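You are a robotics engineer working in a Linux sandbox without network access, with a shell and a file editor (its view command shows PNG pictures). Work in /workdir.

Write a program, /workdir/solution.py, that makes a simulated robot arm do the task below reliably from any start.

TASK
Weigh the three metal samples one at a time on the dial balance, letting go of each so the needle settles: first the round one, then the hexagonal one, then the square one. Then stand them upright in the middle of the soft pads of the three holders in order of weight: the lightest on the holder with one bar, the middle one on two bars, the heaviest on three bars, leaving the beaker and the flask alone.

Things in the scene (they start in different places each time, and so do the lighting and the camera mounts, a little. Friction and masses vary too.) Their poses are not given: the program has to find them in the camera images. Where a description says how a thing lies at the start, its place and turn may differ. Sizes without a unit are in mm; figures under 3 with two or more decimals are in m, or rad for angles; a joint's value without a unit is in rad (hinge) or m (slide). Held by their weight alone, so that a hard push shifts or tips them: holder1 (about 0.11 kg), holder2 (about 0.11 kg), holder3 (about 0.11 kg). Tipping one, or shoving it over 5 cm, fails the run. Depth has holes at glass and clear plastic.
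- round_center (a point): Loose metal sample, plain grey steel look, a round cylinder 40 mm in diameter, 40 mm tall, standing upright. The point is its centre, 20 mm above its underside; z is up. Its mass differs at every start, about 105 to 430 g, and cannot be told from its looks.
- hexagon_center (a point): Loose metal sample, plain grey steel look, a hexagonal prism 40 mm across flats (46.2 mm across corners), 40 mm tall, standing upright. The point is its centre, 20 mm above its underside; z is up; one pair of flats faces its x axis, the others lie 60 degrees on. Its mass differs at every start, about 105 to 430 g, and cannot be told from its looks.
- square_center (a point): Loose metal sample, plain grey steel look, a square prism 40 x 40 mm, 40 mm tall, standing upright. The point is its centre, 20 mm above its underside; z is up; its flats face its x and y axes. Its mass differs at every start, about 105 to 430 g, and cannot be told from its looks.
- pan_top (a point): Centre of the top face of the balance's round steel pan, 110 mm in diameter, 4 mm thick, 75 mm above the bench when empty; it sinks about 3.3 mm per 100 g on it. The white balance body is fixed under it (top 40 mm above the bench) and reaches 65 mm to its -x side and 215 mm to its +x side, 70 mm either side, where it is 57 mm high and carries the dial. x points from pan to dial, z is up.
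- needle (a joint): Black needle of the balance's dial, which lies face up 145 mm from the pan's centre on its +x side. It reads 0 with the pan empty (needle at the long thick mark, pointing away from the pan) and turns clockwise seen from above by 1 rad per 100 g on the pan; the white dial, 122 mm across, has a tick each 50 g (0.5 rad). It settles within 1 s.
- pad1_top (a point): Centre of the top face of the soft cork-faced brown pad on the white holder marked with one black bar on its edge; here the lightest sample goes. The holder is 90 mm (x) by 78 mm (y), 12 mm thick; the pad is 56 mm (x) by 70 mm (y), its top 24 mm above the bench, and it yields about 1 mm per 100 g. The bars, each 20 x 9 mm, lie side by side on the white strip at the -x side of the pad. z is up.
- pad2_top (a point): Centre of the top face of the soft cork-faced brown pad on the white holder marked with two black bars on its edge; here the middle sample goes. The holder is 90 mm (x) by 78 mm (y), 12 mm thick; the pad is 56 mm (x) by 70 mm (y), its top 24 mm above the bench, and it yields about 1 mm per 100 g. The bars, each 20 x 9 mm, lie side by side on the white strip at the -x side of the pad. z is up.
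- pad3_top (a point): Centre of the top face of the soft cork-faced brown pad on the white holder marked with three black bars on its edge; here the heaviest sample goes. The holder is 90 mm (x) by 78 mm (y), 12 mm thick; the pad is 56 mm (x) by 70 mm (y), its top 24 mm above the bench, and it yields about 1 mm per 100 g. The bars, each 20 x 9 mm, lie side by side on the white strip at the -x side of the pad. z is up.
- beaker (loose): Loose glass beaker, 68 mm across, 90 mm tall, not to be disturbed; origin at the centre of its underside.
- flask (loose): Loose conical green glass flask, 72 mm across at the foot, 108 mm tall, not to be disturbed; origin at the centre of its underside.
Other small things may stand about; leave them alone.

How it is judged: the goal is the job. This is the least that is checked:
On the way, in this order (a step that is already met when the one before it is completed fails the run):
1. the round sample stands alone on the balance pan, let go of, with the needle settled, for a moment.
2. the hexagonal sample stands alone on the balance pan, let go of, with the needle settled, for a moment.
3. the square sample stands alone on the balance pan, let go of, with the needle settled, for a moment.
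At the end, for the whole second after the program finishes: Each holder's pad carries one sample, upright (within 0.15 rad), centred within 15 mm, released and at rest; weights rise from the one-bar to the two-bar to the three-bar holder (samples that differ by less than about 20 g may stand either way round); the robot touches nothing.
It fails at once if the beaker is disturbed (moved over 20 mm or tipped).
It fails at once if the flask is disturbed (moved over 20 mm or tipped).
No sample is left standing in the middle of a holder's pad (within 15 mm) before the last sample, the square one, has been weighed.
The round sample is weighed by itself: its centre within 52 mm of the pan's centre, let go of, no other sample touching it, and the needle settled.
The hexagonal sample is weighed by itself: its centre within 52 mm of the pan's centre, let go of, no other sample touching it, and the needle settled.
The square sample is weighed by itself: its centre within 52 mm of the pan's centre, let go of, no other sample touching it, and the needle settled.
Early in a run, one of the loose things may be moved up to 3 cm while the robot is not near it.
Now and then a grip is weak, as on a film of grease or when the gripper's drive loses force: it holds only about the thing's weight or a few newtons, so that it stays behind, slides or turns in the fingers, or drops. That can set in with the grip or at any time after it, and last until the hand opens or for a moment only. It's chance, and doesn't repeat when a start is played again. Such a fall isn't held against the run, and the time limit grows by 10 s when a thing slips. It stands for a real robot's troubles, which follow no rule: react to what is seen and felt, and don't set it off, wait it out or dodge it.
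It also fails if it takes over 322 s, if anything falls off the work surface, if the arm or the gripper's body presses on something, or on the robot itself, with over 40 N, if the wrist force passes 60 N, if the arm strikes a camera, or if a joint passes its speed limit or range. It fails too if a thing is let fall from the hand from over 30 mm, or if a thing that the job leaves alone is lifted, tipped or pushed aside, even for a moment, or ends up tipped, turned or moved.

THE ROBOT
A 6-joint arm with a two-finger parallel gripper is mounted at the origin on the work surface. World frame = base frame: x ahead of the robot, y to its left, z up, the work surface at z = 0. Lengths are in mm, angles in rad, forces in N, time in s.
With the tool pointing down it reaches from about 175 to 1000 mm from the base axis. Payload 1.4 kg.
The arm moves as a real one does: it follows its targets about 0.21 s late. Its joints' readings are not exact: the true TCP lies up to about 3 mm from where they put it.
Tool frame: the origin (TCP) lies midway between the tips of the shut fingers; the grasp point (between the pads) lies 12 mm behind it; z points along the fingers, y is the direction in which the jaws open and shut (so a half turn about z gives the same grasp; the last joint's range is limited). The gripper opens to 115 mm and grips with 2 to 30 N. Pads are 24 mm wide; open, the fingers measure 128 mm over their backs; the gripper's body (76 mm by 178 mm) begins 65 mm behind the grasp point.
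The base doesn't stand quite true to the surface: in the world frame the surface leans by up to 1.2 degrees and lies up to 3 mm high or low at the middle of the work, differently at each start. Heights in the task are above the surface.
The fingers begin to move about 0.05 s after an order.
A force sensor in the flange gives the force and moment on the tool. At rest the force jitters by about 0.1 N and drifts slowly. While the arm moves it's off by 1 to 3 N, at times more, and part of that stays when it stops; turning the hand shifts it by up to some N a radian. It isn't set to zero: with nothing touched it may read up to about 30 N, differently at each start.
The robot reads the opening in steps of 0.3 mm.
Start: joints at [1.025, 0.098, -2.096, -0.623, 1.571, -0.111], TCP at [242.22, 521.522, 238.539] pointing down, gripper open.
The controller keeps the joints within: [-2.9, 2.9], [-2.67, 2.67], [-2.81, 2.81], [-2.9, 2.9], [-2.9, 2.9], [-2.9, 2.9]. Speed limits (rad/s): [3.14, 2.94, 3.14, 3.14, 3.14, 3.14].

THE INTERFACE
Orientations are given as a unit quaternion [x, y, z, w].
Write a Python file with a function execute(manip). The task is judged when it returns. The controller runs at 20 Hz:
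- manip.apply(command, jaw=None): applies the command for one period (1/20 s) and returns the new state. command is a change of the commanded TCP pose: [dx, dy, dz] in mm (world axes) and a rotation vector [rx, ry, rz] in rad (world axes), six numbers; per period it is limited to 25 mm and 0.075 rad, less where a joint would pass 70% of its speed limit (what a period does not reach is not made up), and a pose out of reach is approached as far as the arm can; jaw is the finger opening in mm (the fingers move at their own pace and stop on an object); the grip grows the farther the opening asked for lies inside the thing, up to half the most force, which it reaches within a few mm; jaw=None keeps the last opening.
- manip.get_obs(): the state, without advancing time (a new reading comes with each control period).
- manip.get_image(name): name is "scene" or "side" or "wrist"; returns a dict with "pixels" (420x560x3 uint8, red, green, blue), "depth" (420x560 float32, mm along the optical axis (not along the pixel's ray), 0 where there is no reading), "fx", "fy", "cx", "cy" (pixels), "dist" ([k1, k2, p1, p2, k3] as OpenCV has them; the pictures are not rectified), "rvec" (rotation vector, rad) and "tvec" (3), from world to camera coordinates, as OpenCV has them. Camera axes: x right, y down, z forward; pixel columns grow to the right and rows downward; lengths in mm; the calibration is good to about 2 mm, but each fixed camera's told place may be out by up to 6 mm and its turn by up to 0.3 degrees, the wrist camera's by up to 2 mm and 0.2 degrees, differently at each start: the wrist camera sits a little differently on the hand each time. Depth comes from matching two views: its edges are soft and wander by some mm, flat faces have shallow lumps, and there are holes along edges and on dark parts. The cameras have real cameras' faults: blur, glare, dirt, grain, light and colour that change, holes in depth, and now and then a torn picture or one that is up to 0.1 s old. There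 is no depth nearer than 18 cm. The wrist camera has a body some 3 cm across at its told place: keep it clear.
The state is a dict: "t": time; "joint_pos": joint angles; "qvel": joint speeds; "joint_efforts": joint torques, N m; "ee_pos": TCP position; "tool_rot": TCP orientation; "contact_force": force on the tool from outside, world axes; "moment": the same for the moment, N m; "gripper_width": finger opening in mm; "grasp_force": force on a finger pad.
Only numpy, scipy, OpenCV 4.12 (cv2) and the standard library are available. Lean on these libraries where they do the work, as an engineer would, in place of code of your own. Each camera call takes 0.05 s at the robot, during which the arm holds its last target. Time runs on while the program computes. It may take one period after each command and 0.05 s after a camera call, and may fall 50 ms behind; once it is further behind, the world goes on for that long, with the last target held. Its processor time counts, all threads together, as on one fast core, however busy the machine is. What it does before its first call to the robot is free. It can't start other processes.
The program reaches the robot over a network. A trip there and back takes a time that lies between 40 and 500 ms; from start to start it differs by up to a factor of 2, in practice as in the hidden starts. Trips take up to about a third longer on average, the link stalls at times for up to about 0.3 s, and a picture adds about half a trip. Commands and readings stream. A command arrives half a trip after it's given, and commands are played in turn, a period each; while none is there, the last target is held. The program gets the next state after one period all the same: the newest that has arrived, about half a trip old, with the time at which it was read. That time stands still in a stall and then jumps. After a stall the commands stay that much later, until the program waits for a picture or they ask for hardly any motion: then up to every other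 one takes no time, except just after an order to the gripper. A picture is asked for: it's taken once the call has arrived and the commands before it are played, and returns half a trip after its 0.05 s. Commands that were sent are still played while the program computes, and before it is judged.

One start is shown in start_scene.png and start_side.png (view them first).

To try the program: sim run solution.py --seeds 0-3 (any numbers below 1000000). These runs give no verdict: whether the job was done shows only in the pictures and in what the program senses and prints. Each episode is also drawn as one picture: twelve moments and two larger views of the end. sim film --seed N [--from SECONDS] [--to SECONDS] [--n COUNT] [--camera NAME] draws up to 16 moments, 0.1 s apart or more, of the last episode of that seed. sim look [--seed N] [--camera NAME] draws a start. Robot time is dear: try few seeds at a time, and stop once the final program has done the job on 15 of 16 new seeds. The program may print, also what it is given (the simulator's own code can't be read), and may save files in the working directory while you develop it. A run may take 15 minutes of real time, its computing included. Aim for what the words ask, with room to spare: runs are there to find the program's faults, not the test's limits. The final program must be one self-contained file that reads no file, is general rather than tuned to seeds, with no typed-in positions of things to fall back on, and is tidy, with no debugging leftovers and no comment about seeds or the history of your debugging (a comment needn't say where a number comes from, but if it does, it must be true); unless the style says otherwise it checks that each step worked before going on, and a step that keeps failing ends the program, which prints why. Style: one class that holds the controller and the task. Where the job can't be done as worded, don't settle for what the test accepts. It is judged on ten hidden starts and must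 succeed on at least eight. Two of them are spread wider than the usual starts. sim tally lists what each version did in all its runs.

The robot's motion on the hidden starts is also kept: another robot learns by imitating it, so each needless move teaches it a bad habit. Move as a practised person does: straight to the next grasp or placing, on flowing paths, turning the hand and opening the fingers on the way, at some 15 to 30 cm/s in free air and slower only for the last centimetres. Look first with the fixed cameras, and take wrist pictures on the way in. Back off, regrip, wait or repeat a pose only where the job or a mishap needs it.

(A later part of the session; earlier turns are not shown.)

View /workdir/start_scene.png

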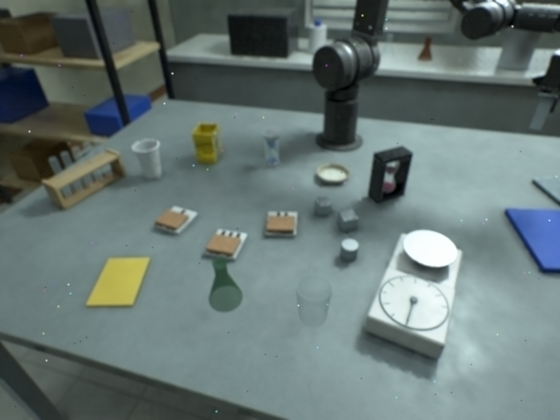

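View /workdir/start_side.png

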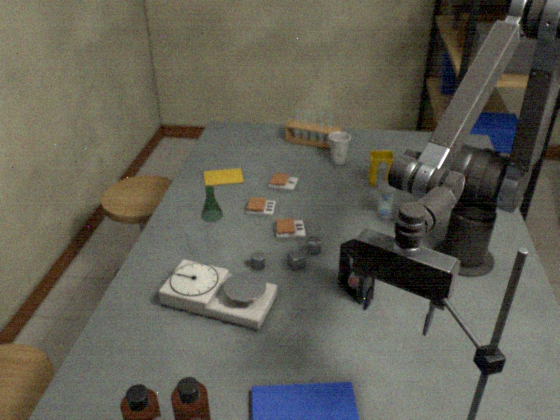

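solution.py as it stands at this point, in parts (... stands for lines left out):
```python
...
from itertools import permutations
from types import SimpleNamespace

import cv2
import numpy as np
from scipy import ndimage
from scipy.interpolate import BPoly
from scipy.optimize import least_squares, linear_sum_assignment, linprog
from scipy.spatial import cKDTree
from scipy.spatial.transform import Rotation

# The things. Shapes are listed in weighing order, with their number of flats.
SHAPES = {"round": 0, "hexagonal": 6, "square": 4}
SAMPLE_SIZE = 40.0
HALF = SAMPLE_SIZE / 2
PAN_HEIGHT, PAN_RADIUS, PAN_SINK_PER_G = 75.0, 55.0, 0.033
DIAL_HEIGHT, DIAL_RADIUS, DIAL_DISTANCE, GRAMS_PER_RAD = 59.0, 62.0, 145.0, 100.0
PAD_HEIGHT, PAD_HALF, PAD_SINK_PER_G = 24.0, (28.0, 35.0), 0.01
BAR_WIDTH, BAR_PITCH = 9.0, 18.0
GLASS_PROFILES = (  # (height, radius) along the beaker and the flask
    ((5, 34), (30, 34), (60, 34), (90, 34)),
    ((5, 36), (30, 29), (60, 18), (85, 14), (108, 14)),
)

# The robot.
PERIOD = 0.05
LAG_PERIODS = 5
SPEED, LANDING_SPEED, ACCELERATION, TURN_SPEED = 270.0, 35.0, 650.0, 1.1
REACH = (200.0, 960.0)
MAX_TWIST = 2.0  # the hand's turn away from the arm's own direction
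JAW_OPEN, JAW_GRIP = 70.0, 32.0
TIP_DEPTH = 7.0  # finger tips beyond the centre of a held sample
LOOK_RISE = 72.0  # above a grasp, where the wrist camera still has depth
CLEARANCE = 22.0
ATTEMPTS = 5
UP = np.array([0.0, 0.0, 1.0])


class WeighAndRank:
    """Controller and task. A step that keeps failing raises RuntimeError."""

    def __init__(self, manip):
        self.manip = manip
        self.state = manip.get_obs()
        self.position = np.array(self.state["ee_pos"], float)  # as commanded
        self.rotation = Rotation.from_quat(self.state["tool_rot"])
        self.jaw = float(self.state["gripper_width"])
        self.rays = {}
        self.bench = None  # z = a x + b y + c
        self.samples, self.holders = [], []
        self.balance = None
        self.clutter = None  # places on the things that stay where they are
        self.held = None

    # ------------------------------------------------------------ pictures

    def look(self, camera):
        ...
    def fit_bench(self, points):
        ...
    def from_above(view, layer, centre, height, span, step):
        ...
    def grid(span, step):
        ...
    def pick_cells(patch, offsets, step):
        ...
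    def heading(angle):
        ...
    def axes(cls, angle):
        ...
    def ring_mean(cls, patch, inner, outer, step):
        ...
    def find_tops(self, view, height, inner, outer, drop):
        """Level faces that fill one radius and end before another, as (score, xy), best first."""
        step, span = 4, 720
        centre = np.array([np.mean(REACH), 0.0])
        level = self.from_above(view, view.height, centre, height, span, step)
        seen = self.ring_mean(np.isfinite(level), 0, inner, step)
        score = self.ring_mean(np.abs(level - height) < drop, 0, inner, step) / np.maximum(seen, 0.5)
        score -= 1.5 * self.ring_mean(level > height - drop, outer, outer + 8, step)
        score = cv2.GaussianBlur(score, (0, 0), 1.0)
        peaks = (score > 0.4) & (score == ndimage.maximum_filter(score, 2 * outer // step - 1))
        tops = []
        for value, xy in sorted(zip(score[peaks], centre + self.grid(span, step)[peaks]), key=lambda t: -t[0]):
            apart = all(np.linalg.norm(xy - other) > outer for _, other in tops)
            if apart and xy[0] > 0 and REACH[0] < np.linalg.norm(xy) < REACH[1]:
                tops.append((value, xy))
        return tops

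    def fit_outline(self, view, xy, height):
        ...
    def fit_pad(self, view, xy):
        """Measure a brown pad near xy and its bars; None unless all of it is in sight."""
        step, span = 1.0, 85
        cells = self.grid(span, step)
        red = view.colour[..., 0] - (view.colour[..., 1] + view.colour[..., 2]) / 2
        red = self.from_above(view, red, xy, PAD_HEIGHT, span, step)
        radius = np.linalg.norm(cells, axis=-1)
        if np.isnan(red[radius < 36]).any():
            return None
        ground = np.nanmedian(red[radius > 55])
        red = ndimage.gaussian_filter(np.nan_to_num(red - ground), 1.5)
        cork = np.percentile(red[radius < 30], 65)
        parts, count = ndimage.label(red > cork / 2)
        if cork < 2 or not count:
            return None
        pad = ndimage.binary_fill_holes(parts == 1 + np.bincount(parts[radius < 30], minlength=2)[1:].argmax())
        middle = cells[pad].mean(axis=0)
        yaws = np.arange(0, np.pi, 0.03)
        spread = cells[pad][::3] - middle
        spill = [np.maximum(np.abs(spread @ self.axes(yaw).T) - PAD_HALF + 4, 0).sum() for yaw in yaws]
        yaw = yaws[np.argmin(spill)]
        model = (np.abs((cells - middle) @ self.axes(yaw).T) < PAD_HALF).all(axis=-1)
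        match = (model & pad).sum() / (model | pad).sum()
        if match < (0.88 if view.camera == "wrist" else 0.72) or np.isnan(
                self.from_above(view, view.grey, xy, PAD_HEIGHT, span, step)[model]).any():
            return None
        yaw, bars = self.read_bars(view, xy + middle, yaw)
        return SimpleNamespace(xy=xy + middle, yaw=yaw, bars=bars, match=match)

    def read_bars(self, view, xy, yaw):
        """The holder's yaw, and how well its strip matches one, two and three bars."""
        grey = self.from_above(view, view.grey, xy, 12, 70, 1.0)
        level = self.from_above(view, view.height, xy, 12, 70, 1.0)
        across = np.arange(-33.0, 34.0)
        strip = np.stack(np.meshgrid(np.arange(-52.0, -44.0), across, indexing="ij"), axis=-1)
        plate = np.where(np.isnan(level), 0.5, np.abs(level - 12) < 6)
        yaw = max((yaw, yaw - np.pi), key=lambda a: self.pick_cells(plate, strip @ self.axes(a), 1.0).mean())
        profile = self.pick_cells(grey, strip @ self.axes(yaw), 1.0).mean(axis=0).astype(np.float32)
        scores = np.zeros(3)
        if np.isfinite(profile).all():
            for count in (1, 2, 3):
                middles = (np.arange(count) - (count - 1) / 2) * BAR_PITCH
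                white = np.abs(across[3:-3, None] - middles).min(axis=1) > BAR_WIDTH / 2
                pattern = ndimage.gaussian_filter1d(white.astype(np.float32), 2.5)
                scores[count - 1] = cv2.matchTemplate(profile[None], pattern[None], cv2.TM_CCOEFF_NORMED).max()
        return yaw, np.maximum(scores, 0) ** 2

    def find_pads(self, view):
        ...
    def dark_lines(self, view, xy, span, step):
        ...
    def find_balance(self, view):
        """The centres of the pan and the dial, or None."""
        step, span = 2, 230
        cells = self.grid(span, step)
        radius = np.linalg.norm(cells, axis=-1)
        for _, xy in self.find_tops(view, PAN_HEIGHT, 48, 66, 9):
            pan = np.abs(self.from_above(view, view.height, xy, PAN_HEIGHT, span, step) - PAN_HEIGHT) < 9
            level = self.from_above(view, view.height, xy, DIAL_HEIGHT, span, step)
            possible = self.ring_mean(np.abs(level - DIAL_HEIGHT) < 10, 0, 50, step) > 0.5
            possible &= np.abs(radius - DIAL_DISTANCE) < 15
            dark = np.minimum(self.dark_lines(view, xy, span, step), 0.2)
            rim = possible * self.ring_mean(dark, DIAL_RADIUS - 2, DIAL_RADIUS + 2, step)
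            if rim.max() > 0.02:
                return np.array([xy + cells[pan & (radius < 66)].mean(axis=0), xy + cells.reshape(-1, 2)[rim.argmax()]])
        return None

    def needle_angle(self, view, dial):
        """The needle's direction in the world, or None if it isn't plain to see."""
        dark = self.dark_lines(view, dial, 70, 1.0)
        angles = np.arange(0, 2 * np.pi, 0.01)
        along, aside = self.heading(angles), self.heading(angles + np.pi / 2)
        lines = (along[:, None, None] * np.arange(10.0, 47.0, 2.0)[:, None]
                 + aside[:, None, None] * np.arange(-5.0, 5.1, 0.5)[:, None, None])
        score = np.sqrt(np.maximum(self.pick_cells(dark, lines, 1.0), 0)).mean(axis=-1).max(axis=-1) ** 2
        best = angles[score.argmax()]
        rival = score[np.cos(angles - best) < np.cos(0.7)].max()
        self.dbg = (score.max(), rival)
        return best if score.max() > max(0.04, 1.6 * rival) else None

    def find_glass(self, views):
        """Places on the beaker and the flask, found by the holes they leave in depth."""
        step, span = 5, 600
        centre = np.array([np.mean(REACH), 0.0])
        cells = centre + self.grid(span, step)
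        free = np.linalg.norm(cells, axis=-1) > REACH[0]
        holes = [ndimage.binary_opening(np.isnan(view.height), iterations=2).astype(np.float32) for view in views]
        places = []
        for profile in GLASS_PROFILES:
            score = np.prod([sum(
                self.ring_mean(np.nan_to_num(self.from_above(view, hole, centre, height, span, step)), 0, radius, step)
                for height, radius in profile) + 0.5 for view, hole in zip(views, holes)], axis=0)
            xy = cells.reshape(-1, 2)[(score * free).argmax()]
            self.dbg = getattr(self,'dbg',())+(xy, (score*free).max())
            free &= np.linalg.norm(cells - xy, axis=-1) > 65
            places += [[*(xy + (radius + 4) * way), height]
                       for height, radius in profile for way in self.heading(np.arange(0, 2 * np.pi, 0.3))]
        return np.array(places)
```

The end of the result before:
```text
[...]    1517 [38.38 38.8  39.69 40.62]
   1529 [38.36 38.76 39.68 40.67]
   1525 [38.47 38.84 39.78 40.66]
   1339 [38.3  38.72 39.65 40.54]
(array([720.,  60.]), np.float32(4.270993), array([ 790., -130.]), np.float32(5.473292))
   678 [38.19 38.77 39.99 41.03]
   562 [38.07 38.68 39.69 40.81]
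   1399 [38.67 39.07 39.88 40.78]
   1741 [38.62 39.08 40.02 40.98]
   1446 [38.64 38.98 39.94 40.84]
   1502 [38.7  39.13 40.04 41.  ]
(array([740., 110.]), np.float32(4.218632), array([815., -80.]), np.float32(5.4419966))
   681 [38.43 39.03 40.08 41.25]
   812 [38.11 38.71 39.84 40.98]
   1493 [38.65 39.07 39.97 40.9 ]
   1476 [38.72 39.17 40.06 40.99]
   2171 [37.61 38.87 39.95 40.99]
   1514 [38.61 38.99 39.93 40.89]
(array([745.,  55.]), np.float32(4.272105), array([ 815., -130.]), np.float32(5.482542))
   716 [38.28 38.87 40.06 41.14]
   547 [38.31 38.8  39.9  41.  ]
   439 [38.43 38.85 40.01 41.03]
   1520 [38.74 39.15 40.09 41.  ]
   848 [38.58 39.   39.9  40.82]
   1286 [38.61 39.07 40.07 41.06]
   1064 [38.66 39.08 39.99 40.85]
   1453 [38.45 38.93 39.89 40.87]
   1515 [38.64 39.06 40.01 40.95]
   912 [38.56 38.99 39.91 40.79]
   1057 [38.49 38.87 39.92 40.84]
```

```bash
cd /workdir; python3 - <<'E'
s=open('solution.py').read()
s=s[:s.index('    def find_glass')]
s=s.replace("BAR_WIDTH, BAR_PITCH = 9.0, 18.0","""BAR_WIDTH, BAR_PITCH = 9.0, 20.0
# Blocks as (x from, x to, half width, height), about the pan's and the pad's centre.
BALANCE_BLOCKS = ((-65, 215, 70, 40), (72, 215, 70, DIAL_HEIGHT))
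HOLDER_BLOCKS = ((-59, 31, 39, 12), (-28, 28, 35, PAD_HEIGHT))""")
s=s.replace("from scipy.spatial import cKDTree\n","")
s=s.replace("        self.dbg = (score.max(), rival)\n","")
s=s.replace("TIP_DEPTH = 7.0","TIP_DEPTH = 4.0")
s=s.replace("JAW_OPEN, JAW_GRIP = 70.0, 32.0","JAW_OPEN, JAW_NARROW, JAW_GRIP = 70.0, 54.0, 32.0")
s=s.replace("CLEARANCE = 22.0\n","""
# The map of heights that paths and grasps are checked against.
MAP_CELL, MAP_CORNER, MAP_SHAPE = 3.0, np.array([0.0, -900.0]), (370, 600)
MARGIN_STEP, MARGIN_LEVELS, TRAVEL_MARGIN = 6.0, 7, 24.0

""")
s=s.replace("""        self.balance = None
        self.clutter = None  # places on the things that stay where they are
        self.held = None
""","""        self.pan = self.balance_yaw = None
        self.dials = {}  # per fixed camera: the dial's centre and the needle's zero
        self.offsets = {"wrist": np.zeros(2)}  # from each camera's xy to the hand's
        self.glass = []
        self.clutter = np.zeros(MAP_SHAPE, np.float32)
        self.held = None
""")
s=s.replace("""        red = self.from_above(view, red, xy, PAD_HEIGHT, span, step)
        radius = np.linalg.norm(cells, axis=-1)
        if np.isnan(red[radius < 36]).any():
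""","""        red = self.from_above(view, red, xy, PAD_HEIGHT - 3, span, step)  # the pad's sides are brown too
        radius = np.linalg.norm(cells, axis=-1)
        unseen = np.isnan(red)
        if unseen[radius < 36].any():
""")
s=s.replace(""" or np.isnan(
                self.from_above(view, view.grey, xy, PAD_HEIGHT, span, step)[model]).any():""",""" or unseen[model].any():""")
s=s.replace("xy=xy + middle, yaw=yaw, bars=bars, match=match","xy=xy + middle, yaw=yaw, bars=bars")
s=s.replace("across = np.arange(-33.0, 34.0)","across = np.arange(-35.0, 36.0)").replace("across[3:-3, None]","across[5:-5, None]")
s=s.replace("return yaw, np.maximum(scores, 0) ** 2",'return yaw, np.maximum(scores, 0) ** 2 * (3 if view.camera == "wrist" else 1)')
s=s.replace("""        tops = []
        for value, xy in sorted(zip(score[peaks], centre + self.grid(span, step)[peaks]), key=lambda t: -t[0]):
""","""        cells = centre + self.grid(span, step)
        face = cells[np.abs(level - height) < drop / 2]
        tops = []
        for value, xy in sorted(zip(score[peaks], cells[peaks]), key=lambda top: -top[0]):
            near = np.linalg.norm(face - xy, axis=1) < outer - 6
            xy = face[near].mean(axis=0) if near.any() else xy
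""")
s=s.replace("""            pan = np.abs(self.from_above(view, view.height, xy, PAN_HEIGHT, span, step) - PAN_HEIGHT) < 9
""","").replace("return np.array([xy + cells[pan & (radius < 66)].mean(axis=0), xy + cells.reshape(-1, 2)[rim.argmax()]])","return xy, xy + cells.reshape(-1, 2)[rim.argmax()]")
s+='''    def find_glass(self, view):
        """Locate the beaker and the flask by the holes that they leave in depth."""
        step, span = 5, 500
        centre = np.array([np.mean(REACH), 0.0])
        cells = centre + self.grid(span, step) + self.offsets[view.camera]
        hole = ndimage.binary_opening(np.isnan(view.height), iterations=2).astype(np.float32)
        free = np.linalg.norm(cells, axis=-1) > REACH[0]
        for index, profile in enumerate(GLASS_PROFILES):
            score = free * np.mean([
                self.ring_mean(np.nan_to_num(self.from_above(view, hole, centre, height, span, step)), 0, radius, step)
                for height, radius in profile], axis=0)
            if index == len(self.glass):
                self.glass.append(cells.reshape(-1, 2)[score.argmax()])
            score *= np.linalg.norm(cells - self.glass[index], axis=-1) < 45
            if score.max() > 0.8:
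                self.glass[index] = cells.reshape(-1, 2)[score.argmax()]
            free &= np.linalg.norm(cells - self.glass[index], axis=-1) > 65

    def fit_solid(self, places, shape):
        """The centre and turn of a sample that leans or lies, from places on its upper side."""
        flats = SHAPES[shape]
        normals = self.heading(np.arange(flats) * 2 * np.pi / max(flats, 1))
        top = np.percentile(places[:, 2], 95)
        places = places[places[:, 2] > top - 16]
        places = places[::max(1, len(places) // 400)]

        def distances(pose):
            local = Rotation.from_rotvec(pose[3:]).apply(places - pose[:3], inverse=True)
            radial = (local[:, :2] @ normals.T).max(axis=1) if flats else np.hypot(local[:, 0], local[:, 1])
            return np.maximum(radial, np.abs(local[:, 2])) - HALF

        centre = np.r_[places[:, :2].mean(axis=0), top - HALF]
        starts = [(0, yaw) for yaw in (0.1, 0.7)] + [(np.pi / 2, yaw) for yaw in np.arange(0, np.pi, np.pi / 6)]
        fits = [least_squares(distances, np.r_[centre, Rotation.from_euler("yz", start).as_rotvec()],
                              loss="soft_l1", x_scale=[HALF] * 3 + [1] * 3, max_nfev=25) for start in starts]
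        pose = min(fits, key=lambda fit: fit.cost).x
        symmetric = Rotation.from_rotvec(pose[3:]) * Rotation.create_group("O" if flats == 4 else "D2")
        return pose[:3], symmetric[int(symmetric.apply(UP)[:, 2].argmax())]

    # ------------------------------------------------------- what is known

    def first_look(self):
        """Find the things with the fixed cameras; returns what each of them saw."""
        sightings = {}
        for _ in range(ATTEMPTS):
            for camera in ("scene", "side"):
                view = self.look(camera)
                tops = [top for top in self.find_tops(view, SAMPLE_SIZE, 15, 38, 9) if top[0] > 0.72]
                sightings[camera] = SimpleNamespace(
                    view=view, tops=[xy for _, xy in tops[:3]], pads=self.find_pads(view)[:3])
                balance = self.find_balance(view)
                if balance:
                    pan, dial = balance
                    yaw = np.arctan2(*(dial - pan)[::-1])
                    zero = self.needle_angle(view, dial)
                    if zero is not None and np.cos(zero - yaw) > np.cos(0.15):
                        self.dials[camera] = SimpleNamespace(pan=pan, xy=dial, zero=zero)
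                        self.pan, self.balance_yaw = pan, yaw
            tops = self.merge([xy for seen in sightings.values() for xy in seen.tops])
            pads = self.merge([pad.xy for seen in sightings.values() for pad in seen.pads])
            if self.dials and len(tops) == len(pads) == 3:
                break
        else:
            if not (self.dials and tops and pads):
                raise RuntimeError("the fixed cameras do not show the balance, samples and holders")
        self.samples = [self.new_sample(xy) for xy in tops]
        self.holders = [self.new_holder(xy) for xy in pads]
        return sightings

    @staticmethod
    def merge(spots):
        """Up to three distinct spots, those seen most often first."""
        groups = []
        for xy in spots:
            group = min(groups, key=lambda group: np.linalg.norm(group[0] - xy), default=None)
            if group and np.linalg.norm(group[0] - xy) < 42:
                group.append(xy)
            else:
                groups.append([xy])
        return [np.mean(group, axis=0) for group in sorted(groups, key=len, reverse=True)[:3]]

    @staticmethod
    def new_sample(xy):
        return SimpleNamespace(place=np.r_[xy, HALF], turn=Rotation.identity(), votes=np.zeros(3), shape=None, grams=None)

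    @staticmethod
    def new_holder(xy):
        return SimpleNamespace(xy=xy, yaw=0.0, votes=np.zeros(3), seen_at={}, bars=None)

    @staticmethod
    def pair_up(known, seen, limit):
        """Index pairs of known and seen spots that lie within the limit of each other."""
        if not len(known) or not len(seen):
            return []
        gaps = np.minimum(np.linalg.norm(np.array(known)[:, None] - np.array(seen), axis=-1), limit)
        return [(i, j) for i, j in zip(*linear_sum_assignment(gaps)) if gaps[i, j] < limit]

    def register(self, view, sightings):
        """Tie the fixed cameras to the hand through a wrist picture, and map the clutter."""
        fits = (max(self.fit_outline(view, xy, SAMPLE_SIZE).values(), key=lambda fit: fit[0])
                for score, xy in self.find_tops(view, SAMPLE_SIZE, 15, 38, 9) if score > 0.7)
        tops = [xy for score, xy, _ in fits if score > 0.36]
        pads = [pad.xy for pad in self.find_pads(view)]
        for camera, seen in sightings.items():
            close, far = tops + pads, seen.tops + [pad.xy for pad in seen.pads]
            shifts = [close[i] - far[j] for i, j in self.pair_up(close, far, 30)]
            self.offsets[camera] = np.median(shifts, axis=0) if shifts else np.zeros(2)
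        self.samples = [self.new_sample(xy) for xy in self.merge(tops + [s.place[:2] for s in self.samples])]
        self.holders = [self.new_holder(xy) for xy in self.merge(pads + [holder.xy for holder in self.holders])]
        if len(self.samples) < 3 or len(self.holders) < 3:
            raise RuntimeError(f"found only {len(self.samples)} samples and {len(self.holders)} holders")
        self.pan = np.mean([dial.pan + self.offsets[camera] for camera, dial in self.dials.items()], axis=0)
        balance = cv2.dilate(self.height_map(fixtures_only=True), np.ones((13, 13), np.uint8))
        for camera, seen in sightings.items():
            self.track_holders(seen.view)
            places = seen.view.places[seen.view.places[:, 2] < 190] + np.r_[self.offsets[camera], 0]
            loose = [(sample.place[:2], 45) for sample in self.samples] + [(holder.xy, 85) for holder in self.holders]
            for xy, radius in loose + [(xy + self.offsets[camera], 50) for xy in seen.tops]:
                places = places[(np.linalg.norm(places[:, :2] - xy, axis=1) > radius) | (places[:, 2] > 55)]
            places = places[balance[self.map_cells(places)] < 30]
            np.maximum.at(self.clutter, self.map_cells(places), places[:, 2])
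        self.find_glass(sightings["scene"].view)

    def track_holders(self, view):
        """Update the holders' places and bar counts from a picture."""
        for holder in self.holders:
            if any(np.linalg.norm(sample.place[:2] - holder.xy) < 45 for sample in self.samples):
                continue
            pad = self.fit_pad(view, holder.xy - self.offsets[view.camera])
            if not pad:
                continue
            xy = pad.xy + self.offsets[view.camera]
            before = holder.seen_at.get(view.camera, xy)
            if np.linalg.norm(xy - holder.xy) > 9 or np.linalg.norm(xy - before) > 4:
                holder.seen_at.clear()  # it has been moved
            holder.seen_at[view.camera] = xy
            holder.xy = holder.seen_at.get("wrist", np.mean(list(holder.seen_at.values()), axis=0))
            holder.yaw = pad.yaw
            holder.votes += pad.bars

    def track_samples(self, view):
        """Update the samples that stand on the bench from a wrist picture; name them until one is weighed."""
        naming = all(sample.grams is None for sample in self.samples)
        standing = [sample for sample in self.samples if self.on_bench(sample)]
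        tops = [xy for score, xy in self.find_tops(view, SAMPLE_SIZE, 15, 38, 9) if score > 0.6]
        for i, j in self.pair_up([sample.place[:2] for sample in standing], tops, 48):
            fits = self.fit_outline(view, tops[j], SAMPLE_SIZE)
            score, xy, yaw = max(fits.values(), key=lambda fit: fit[0]) if naming else fits[standing[i].shape]
            if score > 0.36:
                standing[i].place, standing[i].turn = np.r_[xy, HALF], Rotation.from_euler("z", yaw)
                standing[i].votes += [fit[0] for fit in fits.values()]
        if naming:
            for sample, index in zip(self.samples, self.best_labels(self.samples)[0]):
                sample.shape = list(SHAPES)[index]

    @staticmethod
    def best_labels(things):
        """The one-to-one labelling with the most votes, and its lead over the next best."""
        totals = sorted((sum(thing.votes[label] for thing, label in zip(things, labels)), labels)
                        for labels in permutations(range(3)))
        return totals[-1][1], totals[-1][0] - totals[-2][0]

    def sample(self, shape):
        return next(sample for sample in self.samples if sample.shape == shape)

    @staticmethod
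    def tilt(sample):
        return np.arccos(min(1.0, sample.turn.apply(UP)[2]))

    def on_bench(self, sample):
        return sample.place[2] < HALF + 4 and self.tilt(sample) < 0.1

    def on_pad(self, sample, holder):
        return (np.linalg.norm(sample.place[:2] - holder.xy) < 9 and self.tilt(sample) < 0.1
                and abs(sample.place[2] - HALF - PAD_HEIGHT) < 9)

    def stray_places(self, view, sample):
        """Places on the lump nearest to the sample's last place that no other thing explains, or None."""
        close = view.camera == "wrist"
        places = view.places + np.r_[self.offsets[view.camera], 0]
        above = places[:, 2] - self.margin_maps(sample)[0 if close else 1][self.map_cells(places)]
        places = places[(above > 17) & (above < 62) & (places[:, 2] > 28) & (places[:, 0] > 0)
                        & (np.hypot(places[:, 0], places[:, 1]) < REACH[1])]
        covered = np.zeros(MAP_SHAPE, np.uint8)
        covered[self.map_cells(places)] = 1
        covered = cv2.morphologyEx(covered, cv2.MORPH_CLOSE, np.ones((3, 3), np.uint8))
        lumps = np.argwhere(self.ring_mean(covered, 0, 15, MAP_CELL) > 0.7) * MAP_CELL + MAP_CORNER
        if not len(lumps):
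            return None
        xy = lumps[np.linalg.norm(lumps - sample.place[:2], axis=1).argmin()]
        for _ in range(5):
            lump = places[np.linalg.norm(places[:, :2] - xy, axis=1) < 32]
            xy = lump[:, :2].mean(axis=0)
        return lump

    def measure(self, view, sample, lump):
        """Set a sample's pose from a close wrist picture of it."""
        xy = lump[:, :2].mean(axis=0)
        top = np.percentile(lump[:, 2], 60)
        score, xy, yaw = self.fit_outline(view, xy, top)[sample.shape]
        face = lump[np.linalg.norm(lump[:, :2] - xy, axis=1) < 16.5, 2]
        if score > 0.3 and len(face) > 50 and np.ptp(np.percentile(face, [4, 96])) < 4.2:
            sample.place, sample.turn = np.r_[xy, np.median(face) - HALF], Rotation.from_euler("z", yaw)
        else:
            sample.place, sample.turn = self.fit_solid(lump, sample.shape)

    # ----------------------------------------------------------- clearance

    @staticmethod
    def map_cells(points):
        cells = np.clip(np.round((points[..., :2] - MAP_CORNER) / MAP_CELL), 0, np.array(MAP_SHAPE) - 1).astype(int)
        return cells[..., 0], cells[..., 1]

    def height_map(self, without=None, fixtures_only=False):
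        """The height of whatever stands at each cell of the bench."""
        heights = np.zeros(MAP_SHAPE, np.float32)
        circle = self.heading(np.arange(0, 2 * np.pi, 0.2))

        def add(outline, height):
            corners = np.column_stack(self.map_cells(outline)[::-1]).astype(np.int32)
            np.maximum(heights, cv2.fillConvexPoly(np.zeros_like(heights), corners, float(height)), out=heights)

        fixtures = [(holder.xy, holder.yaw, HOLDER_BLOCKS) for holder in self.holders]
        for xy, yaw, blocks in fixtures + [(self.pan, self.balance_yaw, BALANCE_BLOCKS)]:
            for back, front, side, height in blocks:
                add(xy + [[back, -side], [front, -side], [front, side], [back, side]] @ self.axes(yaw), height)
        add(self.pan + PAN_RADIUS * circle, PAN_HEIGHT)
        if fixtures_only:
            return heights
        for xy, profile in zip(self.glass, GLASS_PROFILES):
            for (_, radius), (height, _) in zip(profile, profile[1:]):
                add(xy + (radius + 4) * circle, height + 5)
        for sample in self.samples:
            if sample is not without and sample is not self.held:
                corners = SHAPES[sample.shape] or 24
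                rim = self.heading((np.arange(corners) + 0.5) * 2 * np.pi / corners) * HALF / np.cos(np.pi / corners)
                solid = sample.place + sample.turn.apply([[x, y, z] for x, y in rim for z in (-HALF, HALF)])
                add(cv2.convexHull(solid[:, :2].astype(np.float32))[:, 0], solid[:, 2].max())
        return np.maximum(heights, self.clutter)

    def margin_maps(self, without=None):
        """The height map, widened by one margin step after another."""
        maps = [cv2.dilate(self.height_map(without), cv2.getStructuringElement(cv2.MORPH_CROSS, (3, 3)))]
        while len(maps) < MARGIN_LEVELS:
            maps.append(cv2.dilate(maps[-1], cv2.getStructuringElement(cv2.MORPH_ELLIPSE, (5, 5))))
        return maps

    def hand_points(self, jaw):
        """Points on the undersides of the fingers, the body, the camera and a held sample (tool frame)."""
        def sheet(half_x, half_y, centre):
            x, y = np.meshgrid(*(np.linspace(-half, half, int(half / 3.5) + 2) for half in (half_x, half_y)))
            return np.c_[x.ravel(), y.ravel(), np.zeros(x.size)] + centre

        sheets = [sheet(38, 89, (0, 0, -77)), sheet(30, 25, (68, 20, -125))]
        for side in (-1, 1):
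            sheets += [sheet(12, 3.5, (0, side * (jaw / 2 + 3.5), z)) for z in (0, -15, -30)]
            sheets.append(sheet(16, 10, (0, side * (jaw / 2 + 10), -50)))
        if self.held:
            sheets.append(sheet(HALF + 2, HALF, (0, 0, HALF - TIP_DEPTH)))
        return np.vstack(sheets)

    def lowest_z(self, heights, xy, rotation, hand):
        """The world z of the TCP at which the hand would touch the height map."""
        points = rotation.apply(hand) + np.r_[xy[:2], 0]
        return (heights[self.map_cells(points)] + self.bench_z(points) - points[:, 2]).max()

    def bench_z(self, points):
        return points[..., :2] @ self.bench[:2] + self.bench[2]

    def world(self, place):
        return place + self.bench_z(place) * UP

    def bench_lean(self):
        return Rotation.from_rotvec([self.bench[1], -self.bench[0], 0])

    @staticmethod
    def pointing_down(yaw):
        return Rotation.from_euler("xz", [np.pi, yaw])

    @staticmethod
    def hand_yaw(position, rotation):
        """The hand's yaw, within half a turn of the arm's own direction."""
        jaw_axis = rotation.apply([0, 1, 0])
        arm = np.arctan2(position[1], position[0])
        return arm + (np.arctan2(jaw_axis[0], -jaw_axis[1]) - arm + np.pi) % (2 * np.pi) - np.pi

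    def choose_pose(self, sample, place, rotations):
        """The hand pose around a sample at a place that has most room for least turning."""
        maps = self.margin_maps(sample)
        held, self.held = self.held, None  # the sample itself is meant to touch down
        hands = {jaw: self.hand_points(jaw) for jaw in (JAW_OPEN, JAW_NARROW)}
        self.held = held
        options = []
        for rotation in rotations:
            position = self.world(place) + rotation.apply(UP) * TIP_DEPTH
            yaw = self.hand_yaw(position, rotation)
            twist = abs(yaw - np.arctan2(position[1], position[0]))
            effort = abs(yaw - self.hand_yaw(self.position, self.rotation)) + 0.3 * twist ** 2
            for jaw, hand in hands.items():
                room = sum(self.lowest_z(heights, position, rotation, hand) < position[2] - 2 for heights in maps)
                if room and twist < MAX_TWIST:
                    options.append(SimpleNamespace(position=position, rotation=rotation, jaw=jaw,
                                                   cost=effort + 16 / 2 ** room + (jaw == JAW_NARROW)))
        if not options:
            raise RuntimeError(f"the hand has no room around the {sample.shape} sample")
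        return min(options, key=lambda option: option.cost)

    def grasp_pose(self, sample):
        """Across two flats from above; for a sample that lies, leaning half way towards its axis."""
        if self.tilt(sample) < 0.4:
            count = SHAPES[sample.shape] or 36
            rotations = [sample.turn * self.pointing_down(np.pi / 2 + 2 * np.pi * k / count) for k in range(count)]
        else:
            axis = sample.turn.apply(UP)
            rotations = []
            for end in [axis, -axis] if axis[2] < 0.2 else [axis]:
                lean = Rotation.from_euler("yz", [np.arccos(end[2]) / 2, np.arctan2(end[1], end[0])])
                rotations += [lean * self.pointing_down(0), lean * self.pointing_down(np.pi)]
        return self.choose_pose(sample, sample.place, [self.bench_lean() * rotation for rotation in rotations])

    def standing_pose(self, place):
        """The hand pose that stands the held sample upright at a place."""
        upright = self.rotation.apply(self.held.axis_in_hand)
        level = Rotation.align_vectors(UP, upright)[0] * self.rotation
        turns = Rotation.from_euler("z", np.arange(0, 2 * np.pi, np.pi / 12))
        return self.choose_pose(self.held, place, [self.bench_lean() * turn * level for turn in turns])

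    def free_spot(self, anchors):
        """The place for a sample on clear bench with the least total distance to the anchors."""
        heights = self.height_map()
        cells = np.moveaxis(np.indices(MAP_SHAPE), 0, -1) * MAP_CELL + MAP_CORNER
        cost = sum(np.linalg.norm(cells - xy, axis=-1) for xy in anchors)
        for height, distance in ((10, 68), (85, 130)):
            cost += 100 * np.maximum(distance - ndimage.distance_transform_edt(heights < height) * MAP_CELL, 0)
        cost += 100 * np.maximum(np.abs(np.linalg.norm(cells, axis=-1) - np.mean(REACH)) - 230, 0)
        return np.r_[cells.reshape(-1, 2)[cost.argmin()], HALF + 0.5]

    # -------------------------------------------------------------- motion

    def send(self, position, rotation):
        command = np.r_[position - self.position, (rotation * self.rotation.inv()).as_rotvec()]
        self.state = self.manip.apply(command, self.jaw)
        self.position, self.rotation = position, rotation

    def hold(self, periods):
        for _ in range(periods):
            self.send(self.position, self.rotation)

    def wait_for(self, condition, seconds):
        for _ in range(int(seconds / PERIOD)):
            if condition():
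                return True
            self.hold(1)
        return condition()

    def gripping(self):
        return SAMPLE_SIZE - 4 < self.state["gripper_width"] < JAW_NARROW - 4

    def plan_arc(self, position, rotation, jaw, landing):
        """Poses along the lowest smooth arc to a pose that clears everything on the bench."""
        share = np.linspace(0, 1, 121)
        weights = BPoly(np.eye(6)[:, None], [0, 1])(share)
        leaving = self.bench is not None and self.position[2] < TRAVEL_MARGIN + self.lowest_z(
            self.margin_maps()[-1], self.position, self.rotation, self.hand_points(self.jaw))
        across = weights @ np.interp(np.arange(6), [2 if leaving else 0, 3 if landing else 5], [0, 1])
        path = self.position + np.outer(across, position - self.position)
        yaws = self.hand_yaw(self.position, self.rotation), self.hand_yaw(position, rotation)
        lean = Rotation.from_euler("z", yaws[0] - yaws[1]) * rotation * self.rotation.inv()
        turns = (Rotation.from_euler("z", across * (yaws[1] - yaws[0]))
                 * Rotation.from_rotvec(np.outer(across, lean.as_rotvec())) * self.rotation)
        if self.bench is None:
            return path, turns

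        # The margin grows with the distance from either end, where the hand is meant to be close.
        maps, hand = self.margin_maps(), self.hand_points(max(jaw, SAMPLE_SIZE))
        sweep = np.linalg.norm((position - self.position)[:2]) + 40 * abs(yaws[1] - yaws[0])
        away = np.minimum(across, 1 - across) * sweep
        checked = [i for i in range(0, len(share), 2) if away[i] > 5]
        floor = []
        for i in checked:
            margin = min(TRAVEL_MARGIN, 0.6 * away[i])
            floor.append(self.lowest_z(maps[int(margin / MARGIN_STEP)], path[i], turns[i], hand) + margin)
        start, end = self.position[2], position[2]
        controls = np.linspace(start, end, 6)
        if checked:
            controls[1:3] = np.maximum(controls[1:3], start + 30 if leaving else -np.inf)
            controls[3:5] = np.maximum(controls[3:5], end + 30 if landing else -np.inf)
            pairs = np.array([[0, 1, 1, 0, 0, 0], [0, 0, 0, 1, 1, 0]]).T
            controls += pairs @ linprog([1, 1], -weights[checked] @ pairs, weights[checked] @ controls - floor).x
        path[:, 2] = weights @ controls
        return path, turns

    def follow(self, path, turns, landing):
        """Run along poses within the speed limits. Brakes and returns False if the sample is lost."""
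        steps = np.diff(path, axis=0)
        spins = (turns[1:] * turns[:-1].inv()).as_rotvec()
        lengths = np.hypot(np.linalg.norm(steps, axis=1), np.linalg.norm(spins, axis=1) * SPEED / TURN_SPEED) + 1e-6
        bend = np.linalg.norm(np.diff(steps / lengths[:, None], axis=0), axis=1) / lengths[1:]
        speeds = np.r_[0, np.clip(np.sqrt(ACCELERATION / (bend + 1e-9)), LANDING_SPEED, SPEED), 0]
        distance = np.r_[0, np.cumsum(lengths)]
        if landing:
            speeds = np.minimum(speeds, LANDING_SPEED + 4 * (distance[-1] - distance))
        speeds = np.sqrt((speeds ** 2 + 2 * ACCELERATION * np.abs(distance[:, None] - distance)).min(axis=1))
        times = np.r_[0, np.cumsum(2 * lengths / (speeds[1:] + speeds[:-1]))]
        clock, pace = 0.0, 1.0
        while clock < times[-1] and pace > 0:
            if pace < 1 or (self.held and not self.gripping()):
                pace -= 0.125
            clock += pace * PERIOD
            index = np.interp(clock, times, np.arange(len(times)))
            i = min(int(index), len(steps) - 1)
            self.send(path[i] + (index - i) * steps[i], Rotation.from_rotvec((index - i) * spins[i]) * turns[i])
        return pace == 1

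    def move(self, position, rotation, jaw=None, landing=False):
        jaw = jaw or self.jaw
        path, turns = self.plan_arc(position, rotation, jaw, landing)
        self.jaw = jaw
        return self.follow(path, turns, landing)

    def slide(self, shift):
        """A short, slow, straight move."""
        path = self.position + np.outer(np.linspace(0, 1, 41), shift)
        return self.follow(path, Rotation.concatenate([self.rotation] * len(path)), landing=True)

    def look_over(self, spots, border=45):
        """Take a wrist picture from the lowest pose that shows all the spots beyond the fingers."""
        spots = np.array(spots)
        yaw = np.arctan2(*spots.mean(axis=0)[::-1])
        local = spots @ self.axes(yaw).T
        low, high = local.min(axis=0) - border, local.max(axis=0) + border
        distance = np.clip(((high - low) / (0.68, 1.35)).max(), 300, 620)
        xy = ((low + high) / 2 + (0.09 * distance - 77, 20)) @ self.axes(yaw)
        self.move(np.r_[xy, distance - 110], self.pointing_down(yaw), JAW_OPEN)
        return self.look("wrist")

    # ------------------------------------------------------------ handling

    def approach(self, shape):
        """Go above a sample and measure it there; search for it if it is not where it was."""
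        for _ in range(ATTEMPTS):
            sample = self.sample(shape)
            yaw = self.hand_yaw(self.position, self.rotation)
            if not sample.lost and self.tilt(sample) < 0.4:
                yaw = self.hand_yaw(sample.place, self.grasp_pose(sample).rotation)
            rotation = self.bench_lean() * self.pointing_down(yaw)
            position = self.world(sample.place) + (LOOK_RISE + 50 * sample.lost) * UP
            position[2] = max(position[2], TRAVEL_MARGIN + self.lowest_z(
                self.margin_maps()[4], position, rotation, self.hand_points(JAW_OPEN)))
            self.move(position, rotation, JAW_OPEN)
            view = self.look("wrist")
            if np.linalg.norm(self.state["ee_pos"] - self.position) > 5:
                self.position = np.array(self.state["ee_pos"], float)
                self.rotation = Rotation.from_quat(self.state["tool_rot"])
            self.track_holders(view)
            if not sample.lost:
                self.track_samples(view)
            if sample.shape != shape:
                continue
            lump = self.stray_places(view, sample)
            if lump is not None and self.in_plain_sight(lump):
                self.measure(view, sample, lump)
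                sample.lost = False
                return sample
            for camera in ("scene", "side"):
                if lump is None:
                    lump = self.stray_places(self.look(camera), sample)
            if lump is None:
                lump = self.stray_places(self.look_over([sample.place[:2]], border=180), sample)
            if lump is not None:
                sample.place = np.r_[lump[:, :2].mean(axis=0), np.median(lump[:, 2]) - HALF]
            sample.lost = True
        raise RuntimeError(f"cannot find the {shape} sample")

    def in_plain_sight(self, lump):
        """Whether a lump lies below the gap between the fingers, where they hide none of it."""
        offset = self.rotation.apply(self.world(lump.mean(axis=0)) - self.position, inverse=True)
        return (abs(offset[0]) < 40 and abs(offset[1]) < 18) or (25 < offset[0] < 80 and abs(offset[1]) < 60)

    def grip(self, sample):
        """Close the fingers on a sample; True if they hold it."""
        self.hold(2)
        self.jaw = JAW_GRIP
        self.unloaded = self.state["contact_force"][2]
        self.wait_for(lambda: self.state["gripper_width"] < JAW_NARROW - 4, 2.0)
        self.wait_for(lambda: self.state["grasp_force"] > 10, 0.6)
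        if not self.gripping():
            return False
        axis = self.rotation.apply((self.bench_lean() * sample.turn).apply(UP), inverse=True)
        sample.axis_in_hand = axis if axis[2] < 0 else -axis
        self.held = sample
        return True

    def pick(self, sample):
        grasp = self.grasp_pose(sample)
        if self.tilt(sample) >= 0.4:
            self.move(grasp.position + 50 * UP, grasp.rotation, grasp.jaw)
        self.move(grasp.position, grasp.rotation, grasp.jaw, landing=True)
        return self.grip(sample)

    def put(self, place):
        """Carry the held sample to a place and let go of it there; False if it is lost on the way."""
        sample, pose = self.held, self.standing_pose(place)
        carried = self.move(pose.position, pose.rotation, landing=True)
        if carried:
            self.wait_for(lambda: np.linalg.norm(self.state["ee_pos"] - self.position) < 3, 1.2)
        # A sample that has slid down in the fingers lands early: ease off before letting go.
        for _ in range(ATTEMPTS):
            if carried and self.gripping() and self.state["contact_force"][2] - self.unloaded > 7:
                self.slide(4 * UP)
                self.hold(14)
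        if not (carried and self.gripping()):
            return False
        self.jaw = pose.jaw
        if not self.wait_for(lambda: self.state["gripper_width"] > JAW_NARROW - 4, 2.5):
            raise RuntimeError("the fingers do not open")
        self.held = None
        sample.place = np.array(place)
        sample.turn = Rotation.from_euler("z", self.hand_yaw(self.position, self.rotation) - np.pi / 2)
        return True

    def recover(self, sample):
        """After a miss or a slip, open the hand and expect the sample below where it was last held."""
        print(f"{self.state['t']:.1f} s: lost hold of the {sample.shape} sample; looking for it")
        self.held, self.jaw = None, JAW_NARROW
        self.hold(LAG_PERIODS)
        sample.place[2] = self.height_map(fixtures_only=True)[self.map_cells(sample.place)] + HALF
        sample.turn, sample.lost = Rotation.identity(), True

    def bring(self, shape, target, arrived=None):
        """Stand a sample at target(), unless a close look shows that it has arrived already."""
        for _ in range(ATTEMPTS + 2):
            sample = self.held
            if not sample:
                sample = self.approach(shape)
                if arrived and arrived(sample):
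                    return
                if sample.grams is None and shape == "round" and any(
                        np.linalg.norm(xy - sample.place[:2]) < 165 for xy in self.glass):
                    self.find_glass(self.look("scene"))  # it may have been moved since the first look
                if not self.pick(sample):
                    self.recover(sample)
                    continue
            # A sample that has fallen over is first stood up on the bench, to be taken anew from above.
            askew = sample.axis_in_hand[2] > -0.99
            if not self.put(self.free_spot([sample.place[:2]]) + UP if askew else target()):
                self.recover(sample)
            elif askew:
                self.slide(45 * UP)
            else:
                return
        raise RuntimeError(f"keeps losing the {shape} sample")

    # ------------------------------------------------------------ the task

    def survey(self):
        """Find everything, and tell the samples and the holders apart."""
        sightings = self.first_look()
        spots = [sample.place[:2] for sample in self.samples]
        complete = len(self.samples) == len(self.holders) == 3
        view = self.look_over(spots) if complete else self.look_over(spots + [h.xy for h in self.holders], 130)
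        self.bench = view.plane
        self.register(view, sightings)
        for _ in range(ATTEMPTS):
            self.track_samples(view)
            self.track_holders(view)
            if self.best_labels(self.samples)[1] < 0.06:
                view = self.look_over([min(self.samples, key=lambda sample: sample.votes.max()).place[:2]])
            elif self.best_labels(self.holders)[1] < 0.6:
                view = self.look_over([min(self.holders, key=lambda holder: holder.votes.max()).xy])
            else:
                return
        raise RuntimeError("cannot tell the samples or the holders apart")

    def read_dial(self):
        """Grams on the pan, once two pictures in a row agree."""
        last = None
        for camera in list(self.dials) * ATTEMPTS:
            view, dial = self.look(camera), self.dials[camera]
            if camera == "scene":
                self.track_holders(view)
                self.find_glass(view)
            angle = self.needle_angle(view, dial.xy)
            if angle is None:
                continue
            grams = ((dial.zero - angle + 0.5) % (2 * np.pi) - 0.5) * GRAMS_PER_RAD
            if last is not None and abs(grams - last) < 8:
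                return (grams + last) / 2
            last = grams
        raise RuntimeError("cannot get a steady reading of the dial")

    def weigh(self, shape):
        """Stand a sample on the pan, read the dial with the fingers open, and take hold of it again."""
        for _ in range(ATTEMPTS):
            self.bring(shape, lambda: np.r_[self.pan, PAN_HEIGHT + HALF - 180 * PAN_SINK_PER_G])
            sample = self.sample(shape)
            self.hold(int(0.8 / PERIOD))
            grams = self.read_dial()
            if grams > 60:
                break
            self.recover(sample)
        else:
            raise RuntimeError(f"the balance does not register the {shape} sample")
        print(f"{self.state['t']:.1f} s: the {shape} sample weighs {grams:.0f} g")
        sample.grams = grams
        sink = (grams - 180) * PAN_SINK_PER_G
        sample.place[2] -= sink
        self.slide(-sink * UP)
        if not self.grip(sample):
            self.recover(sample)

    def park(self, shape, following):
        """Leave a weighed sample on the bench, on the way to the next one and towards the holders."""
        anchors = [self.pan, self.sample(following).place[:2], np.mean([h.xy for h in self.holders], axis=0)]
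        self.bring(shape, lambda: self.free_spot(anchors), self.on_bench)

    def rank(self, sample, holder):
        height = PAD_HEIGHT + HALF - sample.grams * PAD_SINK_PER_G / 2
        self.bring(sample.shape, lambda: np.r_[holder.xy, height], lambda seen: self.on_pad(seen, holder))

    def unconfirmed(self, pairs):
        """Those (sample, holder) pairs for which no camera shows the sample's top over the pad's middle."""
        for camera in ("scene", "side", "wrist"):
            if pairs:
                tops = self.find_tops(self.look(camera), PAD_HEIGHT + SAMPLE_SIZE - 3, 15, 38, 9)
                tops = [xy + self.offsets[camera] for score, xy in tops if score > 0.8]
                pairs = [pair for pair in pairs if all(np.linalg.norm(xy - pair[1].xy) > 10 for xy in tops)]
        return pairs

    def run(self):
        self.survey()
        shapes = list(SHAPES)
        for shape, following in zip(shapes, shapes[1:] + [None]):
            self.weigh(shape)
            if following:
                self.park(shape, following)
        by_bars = [self.holders[i] for i in np.argsort(self.best_labels(self.holders)[0])]
        pairs = list(zip(sorted(self.samples, key=lambda sample: sample.grams), by_bars))
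        waiting = list(pairs)
        while waiting:
            waiting.sort(key=lambda pair: np.linalg.norm(pair[0].place[:2] - self.position[:2]))
            self.rank(*waiting.pop(0))
        self.move(self.position + LOOK_RISE * UP, self.rotation)
        for sample, holder in self.unconfirmed(pairs):
            for _ in range(ATTEMPTS):
                if self.on_pad(self.approach(sample.shape), holder):
                    break
                self.rank(sample, holder)
            else:
                raise RuntimeError(f"the {sample.shape} sample does not stay on its pad")
        print("done; on one, two and three bars:", ", ".join(sample.shape for sample, _ in pairs))


def execute(manip):
    try:
        WeighAndRank(manip).run()
    except RuntimeError as problem:
        print(f"stopped: {problem}")
'''
s=s.replace("votes=np.zeros(3), shape=None, grams=None)","votes=np.zeros(3),\n                               shape=None, grams=None, lost=False, axis_in_hand=None)").replace("seen_at={}, bars=None","seen_at={}")
s=s.replace("        self.held = None\n\n    # ---","        self.held = None\n        self.unloaded = 0.0  # the upward force reading with an empty hand\n\n    # ---",1)
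s=s.replace("""        self.position, self.rotation = position, rotation

""","""        self.position, self.rotation = position, rotation
        if self.held and self.gripping():
            self.held.place[:2] = self.state["ee_pos"][:2]

""",1)
open('solution.py','w').write(s)
E
cat > dbg_tail.py <<'E'

import pickle as _pk, traceback as _tb
np.set_printoptions(precision=2,suppress=True,linewidth=200)
class _Rec:
    def __init__(s,m): s.m=m;s.ims=[];s.log=[];s.w=None
    def get_obs(s): return s.m.get_obs()
    def get_image(s,n):
        im=s.m.get_image(n);s.ims.append((n,s.m.get_obs(),im));return im
    def apply(s,c,j=None):
        o=s.m.apply(c,j);s.log.append((s.w.position+c[:3],j,o));return o
class _D(WeighAndRank):
    def p(s,*a): print(f"  [{s.state['t']:.1f}]",*a)
    def survey(s):
        super().survey();s.p('survey',[(x.shape,x.place[:2].round(),x.votes) for x in s.samples],'lead %.2f %.2f'%(s.best_labels(s.samples)[1],s.best_labels(s.holders)[1]),list(s.dials),np.round(s.glass).ravel())
    def measure(s,v,x,l):
        super().measure(v,x,l);s.p('measure',x.shape,x.place,'tilt %.2f'%s.tilt(x))
    def grip(s,x):
        r=super().grip(x)
        if not r or s.state['grasp_force']<10 or abs(s.state['gripper_width']-40)>1.5: s.p('grip',r,s.state['gripper_width'],s.state['grasp_force'])
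        return r
    def choose_pose(s,*a):
        r=super().choose_pose(*a)
        if r.cost>2.5: s.p('tight',r.position,'%.1f'%r.cost,r.jaw)
        return r
    def slide(s,d):
        if s.held: s.p('ease',s.state['contact_force'][2]-s.unloaded)
        return super().slide(d)
    def needle_angle(s,v,d):
        a=super().needle_angle(v,d)
        if s.bench is not None: s.rd.append(None if a is None else round(float((s.dials[v.camera].zero-a)%6.283*100)))
        return a
    def read_dial(s):
        s.rd=[]
        try: return super().read_dial()
        finally: s.p('dial',s.rd)
    def unconfirmed(s,p):
        r=super().unconfirmed(p);s.p('unconf',len(r),[(h.xy.round(),h.votes.round(1),'wrist' in h.seen_at) for _,h in p]);s.pairs=p;return r
    def audit(s):
        for x,h in s.pairs:
            s.move(np.r_[h.xy-[70,-20],150],s.pointing_down(0),JAW_OPEN);v=s.look('wrist')
            f=s.fit_outline(v,h.xy,61.5);k=max(f,key=lambda k:f[k][0])
            P=v.places[(abs(v.places[:,2]-22)<5)&(np.linalg.norm(v.places[:,:2]-h.xy,axis=1)<52)]
            c,sz,_=cv2.minAreaRect(P[:,:2].astype(np.float32))
            s.p('AUDIT',x.shape,round(x.grams),k,'%.2f'%f[k][0],'off',f[k][1]-c,np.round(sz),s.read_bars(v,np.array(c),h.yaw%np.pi)[1])
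#HOOK
def execute(manip):
    r=_Rec(manip);w=_D(r);r.w=w
    try:
        w.run();print('T',w.state['t'],'pics',len(r.ims))
        if AUDIT: w.audit()
    except Exception: print(_tb.format_exc())
    k=int(abs(r.ims[0][2]['tvec'][0])*1000);print('id',k)
    _pk.dump((r.ims,r.log,w.height_map() if w.pan is not None else None),open(f'data/r{k}.pkl','wb'))
E
(cat solution.py dbg_tail.py; echo AUDIT=True) > dbg.py; time sim run dbg.py --seeds 0-1
```

```text
seed 0: ran (77.36 s, 1.98 s of it while the program computed)
  peaks (forces smoothed over 0.04 s; joint_speed as a share of its limit): {'wrist_N': 7.1, 'joint_speed': 0.25}
  printed:
      [5.5] survey [('square', array([657., -91.]), array([0.35, 0.35, 0.68])), ('hexagonal', array([432., 185.]), array([0.52, 0.53, 0.33])), ('round', array([458.,  88.]), array([0.5 , 0.34, 0.24]))] lead 0.18 5.08 ['scene', 'side'] [ 805.    8.  770. -102.]
      [8.3] measure round [458.01  87.37  19.82] tilt 0.00
      [15.9] dial [263, 265]
    15.9 s: the round sample weighs 264 g
      [22.5] measure hexagonal [442.59 198.76  19.88] tilt 0.00
      [30.1] dial [396, 397]
    30.1 s: the hexagonal sample weighs 397 g
      [37.2] measure square [660.29 -91.28  19.97] tilt 0.00
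      [45.6] dial [409, 407]
    45.6 s: the square sample weighs 408 g
      [52.7] measure hexagonal [593.   -18.72  19.84] tilt 0.00
      [61.2] measure round [569.56 130.18  19.83] tilt 0.00
      [69.3] unconf 0 [(array([ 576., -387.]), array([4.4, 1.1, 0.2]), False), (array([ 554., -230.]), array([1.2, 7.9, 0.7]), True), (array([ 520., -104.]), array([0.9, 0.5, 7.5]), True)]
    done; on one, two and three bars: round, hexagonal, square
    T 69.3083 pics 15
      [71.4] AUDIT round 264 round 0.50 off [-0.86 -1.8 ] [71. 57.] [2.85 0.16 0.54]
      [73.6] AUDIT hexagonal 397 hexagonal 0.56 off [-0.29 -0.59] [57. 70.] [0.19 2.73 0.04]
      [75.7] AUDIT square 408 square 0.61 off [ 1.33 -0.35] [57. 70.] [0.4  0.08 2.79]
    id 244312
seed 1: ran (80.83 s, 1.97 s of it while the program computed)
  peaks (forces smoothed over 0.04 s; joint_speed as a share of its limit): {'wrist_N': 7.67, 'joint_speed': 0.27}
  printed:
      [5.2] survey [('square', array([425., -58.]), array([0.36, 0.37, 0.56])), ('hexagonal', array([642.,  19.]), array([0.51, 0.63, 0.36])), ('round', array([473., 156.]), array([0.6 , 0.36, 0.27]))] lead 0.35 7.71 ['scene', 'side'] [758.  83. 798. -82.]
      [8.1] measure round [466.3  138.7   19.82] tilt 0.00
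      [15.5] dial [276, 277]
    15.5 s: the round sample weighs 277 g
      [22.4] measure hexagonal [645.55  19.85  19.94] tilt 0.00
      [30.3] dial [252, 254]
    30.3 s: the hexagonal sample weighs 253 g
      [36.8] measure square [426.35 -58.74  19.99] tilt 0.00
    40.1 s: lost hold of the square sample; looking for it
      [42.6] measure square [424.48 -54.93  19.98] tilt 0.00
      [50.9] dial [121, 127]
    50.9 s: the square sample weighs 124 g
      [58.1] measure round [575.66 -43.94  19.87] tilt 0.00
      [65.6] measure hexagonal [473.43  27.99  19.87] tilt 0.00
      [72.0] unconf 0 [(array([ 680., -142.]), array([10.3,  1.5,  1.5]), True), (array([ 393., -191.]), array([1.6, 9.3, 1.3]), True), (array([ 557., -238.]), array([1.4, 1.1, 8.1]), True)]
    done; on one, two and three bars: square, hexagonal, round
    T 72.0417 pics 16
      [74.5] AUDIT square 124 square 0.62 off [-1.29  1.71] [72. 57.] [2.87 0.85 0.5 ]
      [77.1] AUDIT hexagonal 253 hexagonal 0.54 off [-1.1   1.78] [62. 71.] [0.87 2.72 0.65]
      [79.2] AUDIT round 277 round 0.45 off [-4.49  0.9 ] [57. 71.] [0.41 0.02 2.78]
    id 214148
seed 0 drawn, picture: /workdir/pics/film_9_0.png
seed 1 drawn, picture: /workdir/pics/film_9_1.png
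2 run

real	1m0.857s
user	0m0.023s
sys	0m0.007s
```

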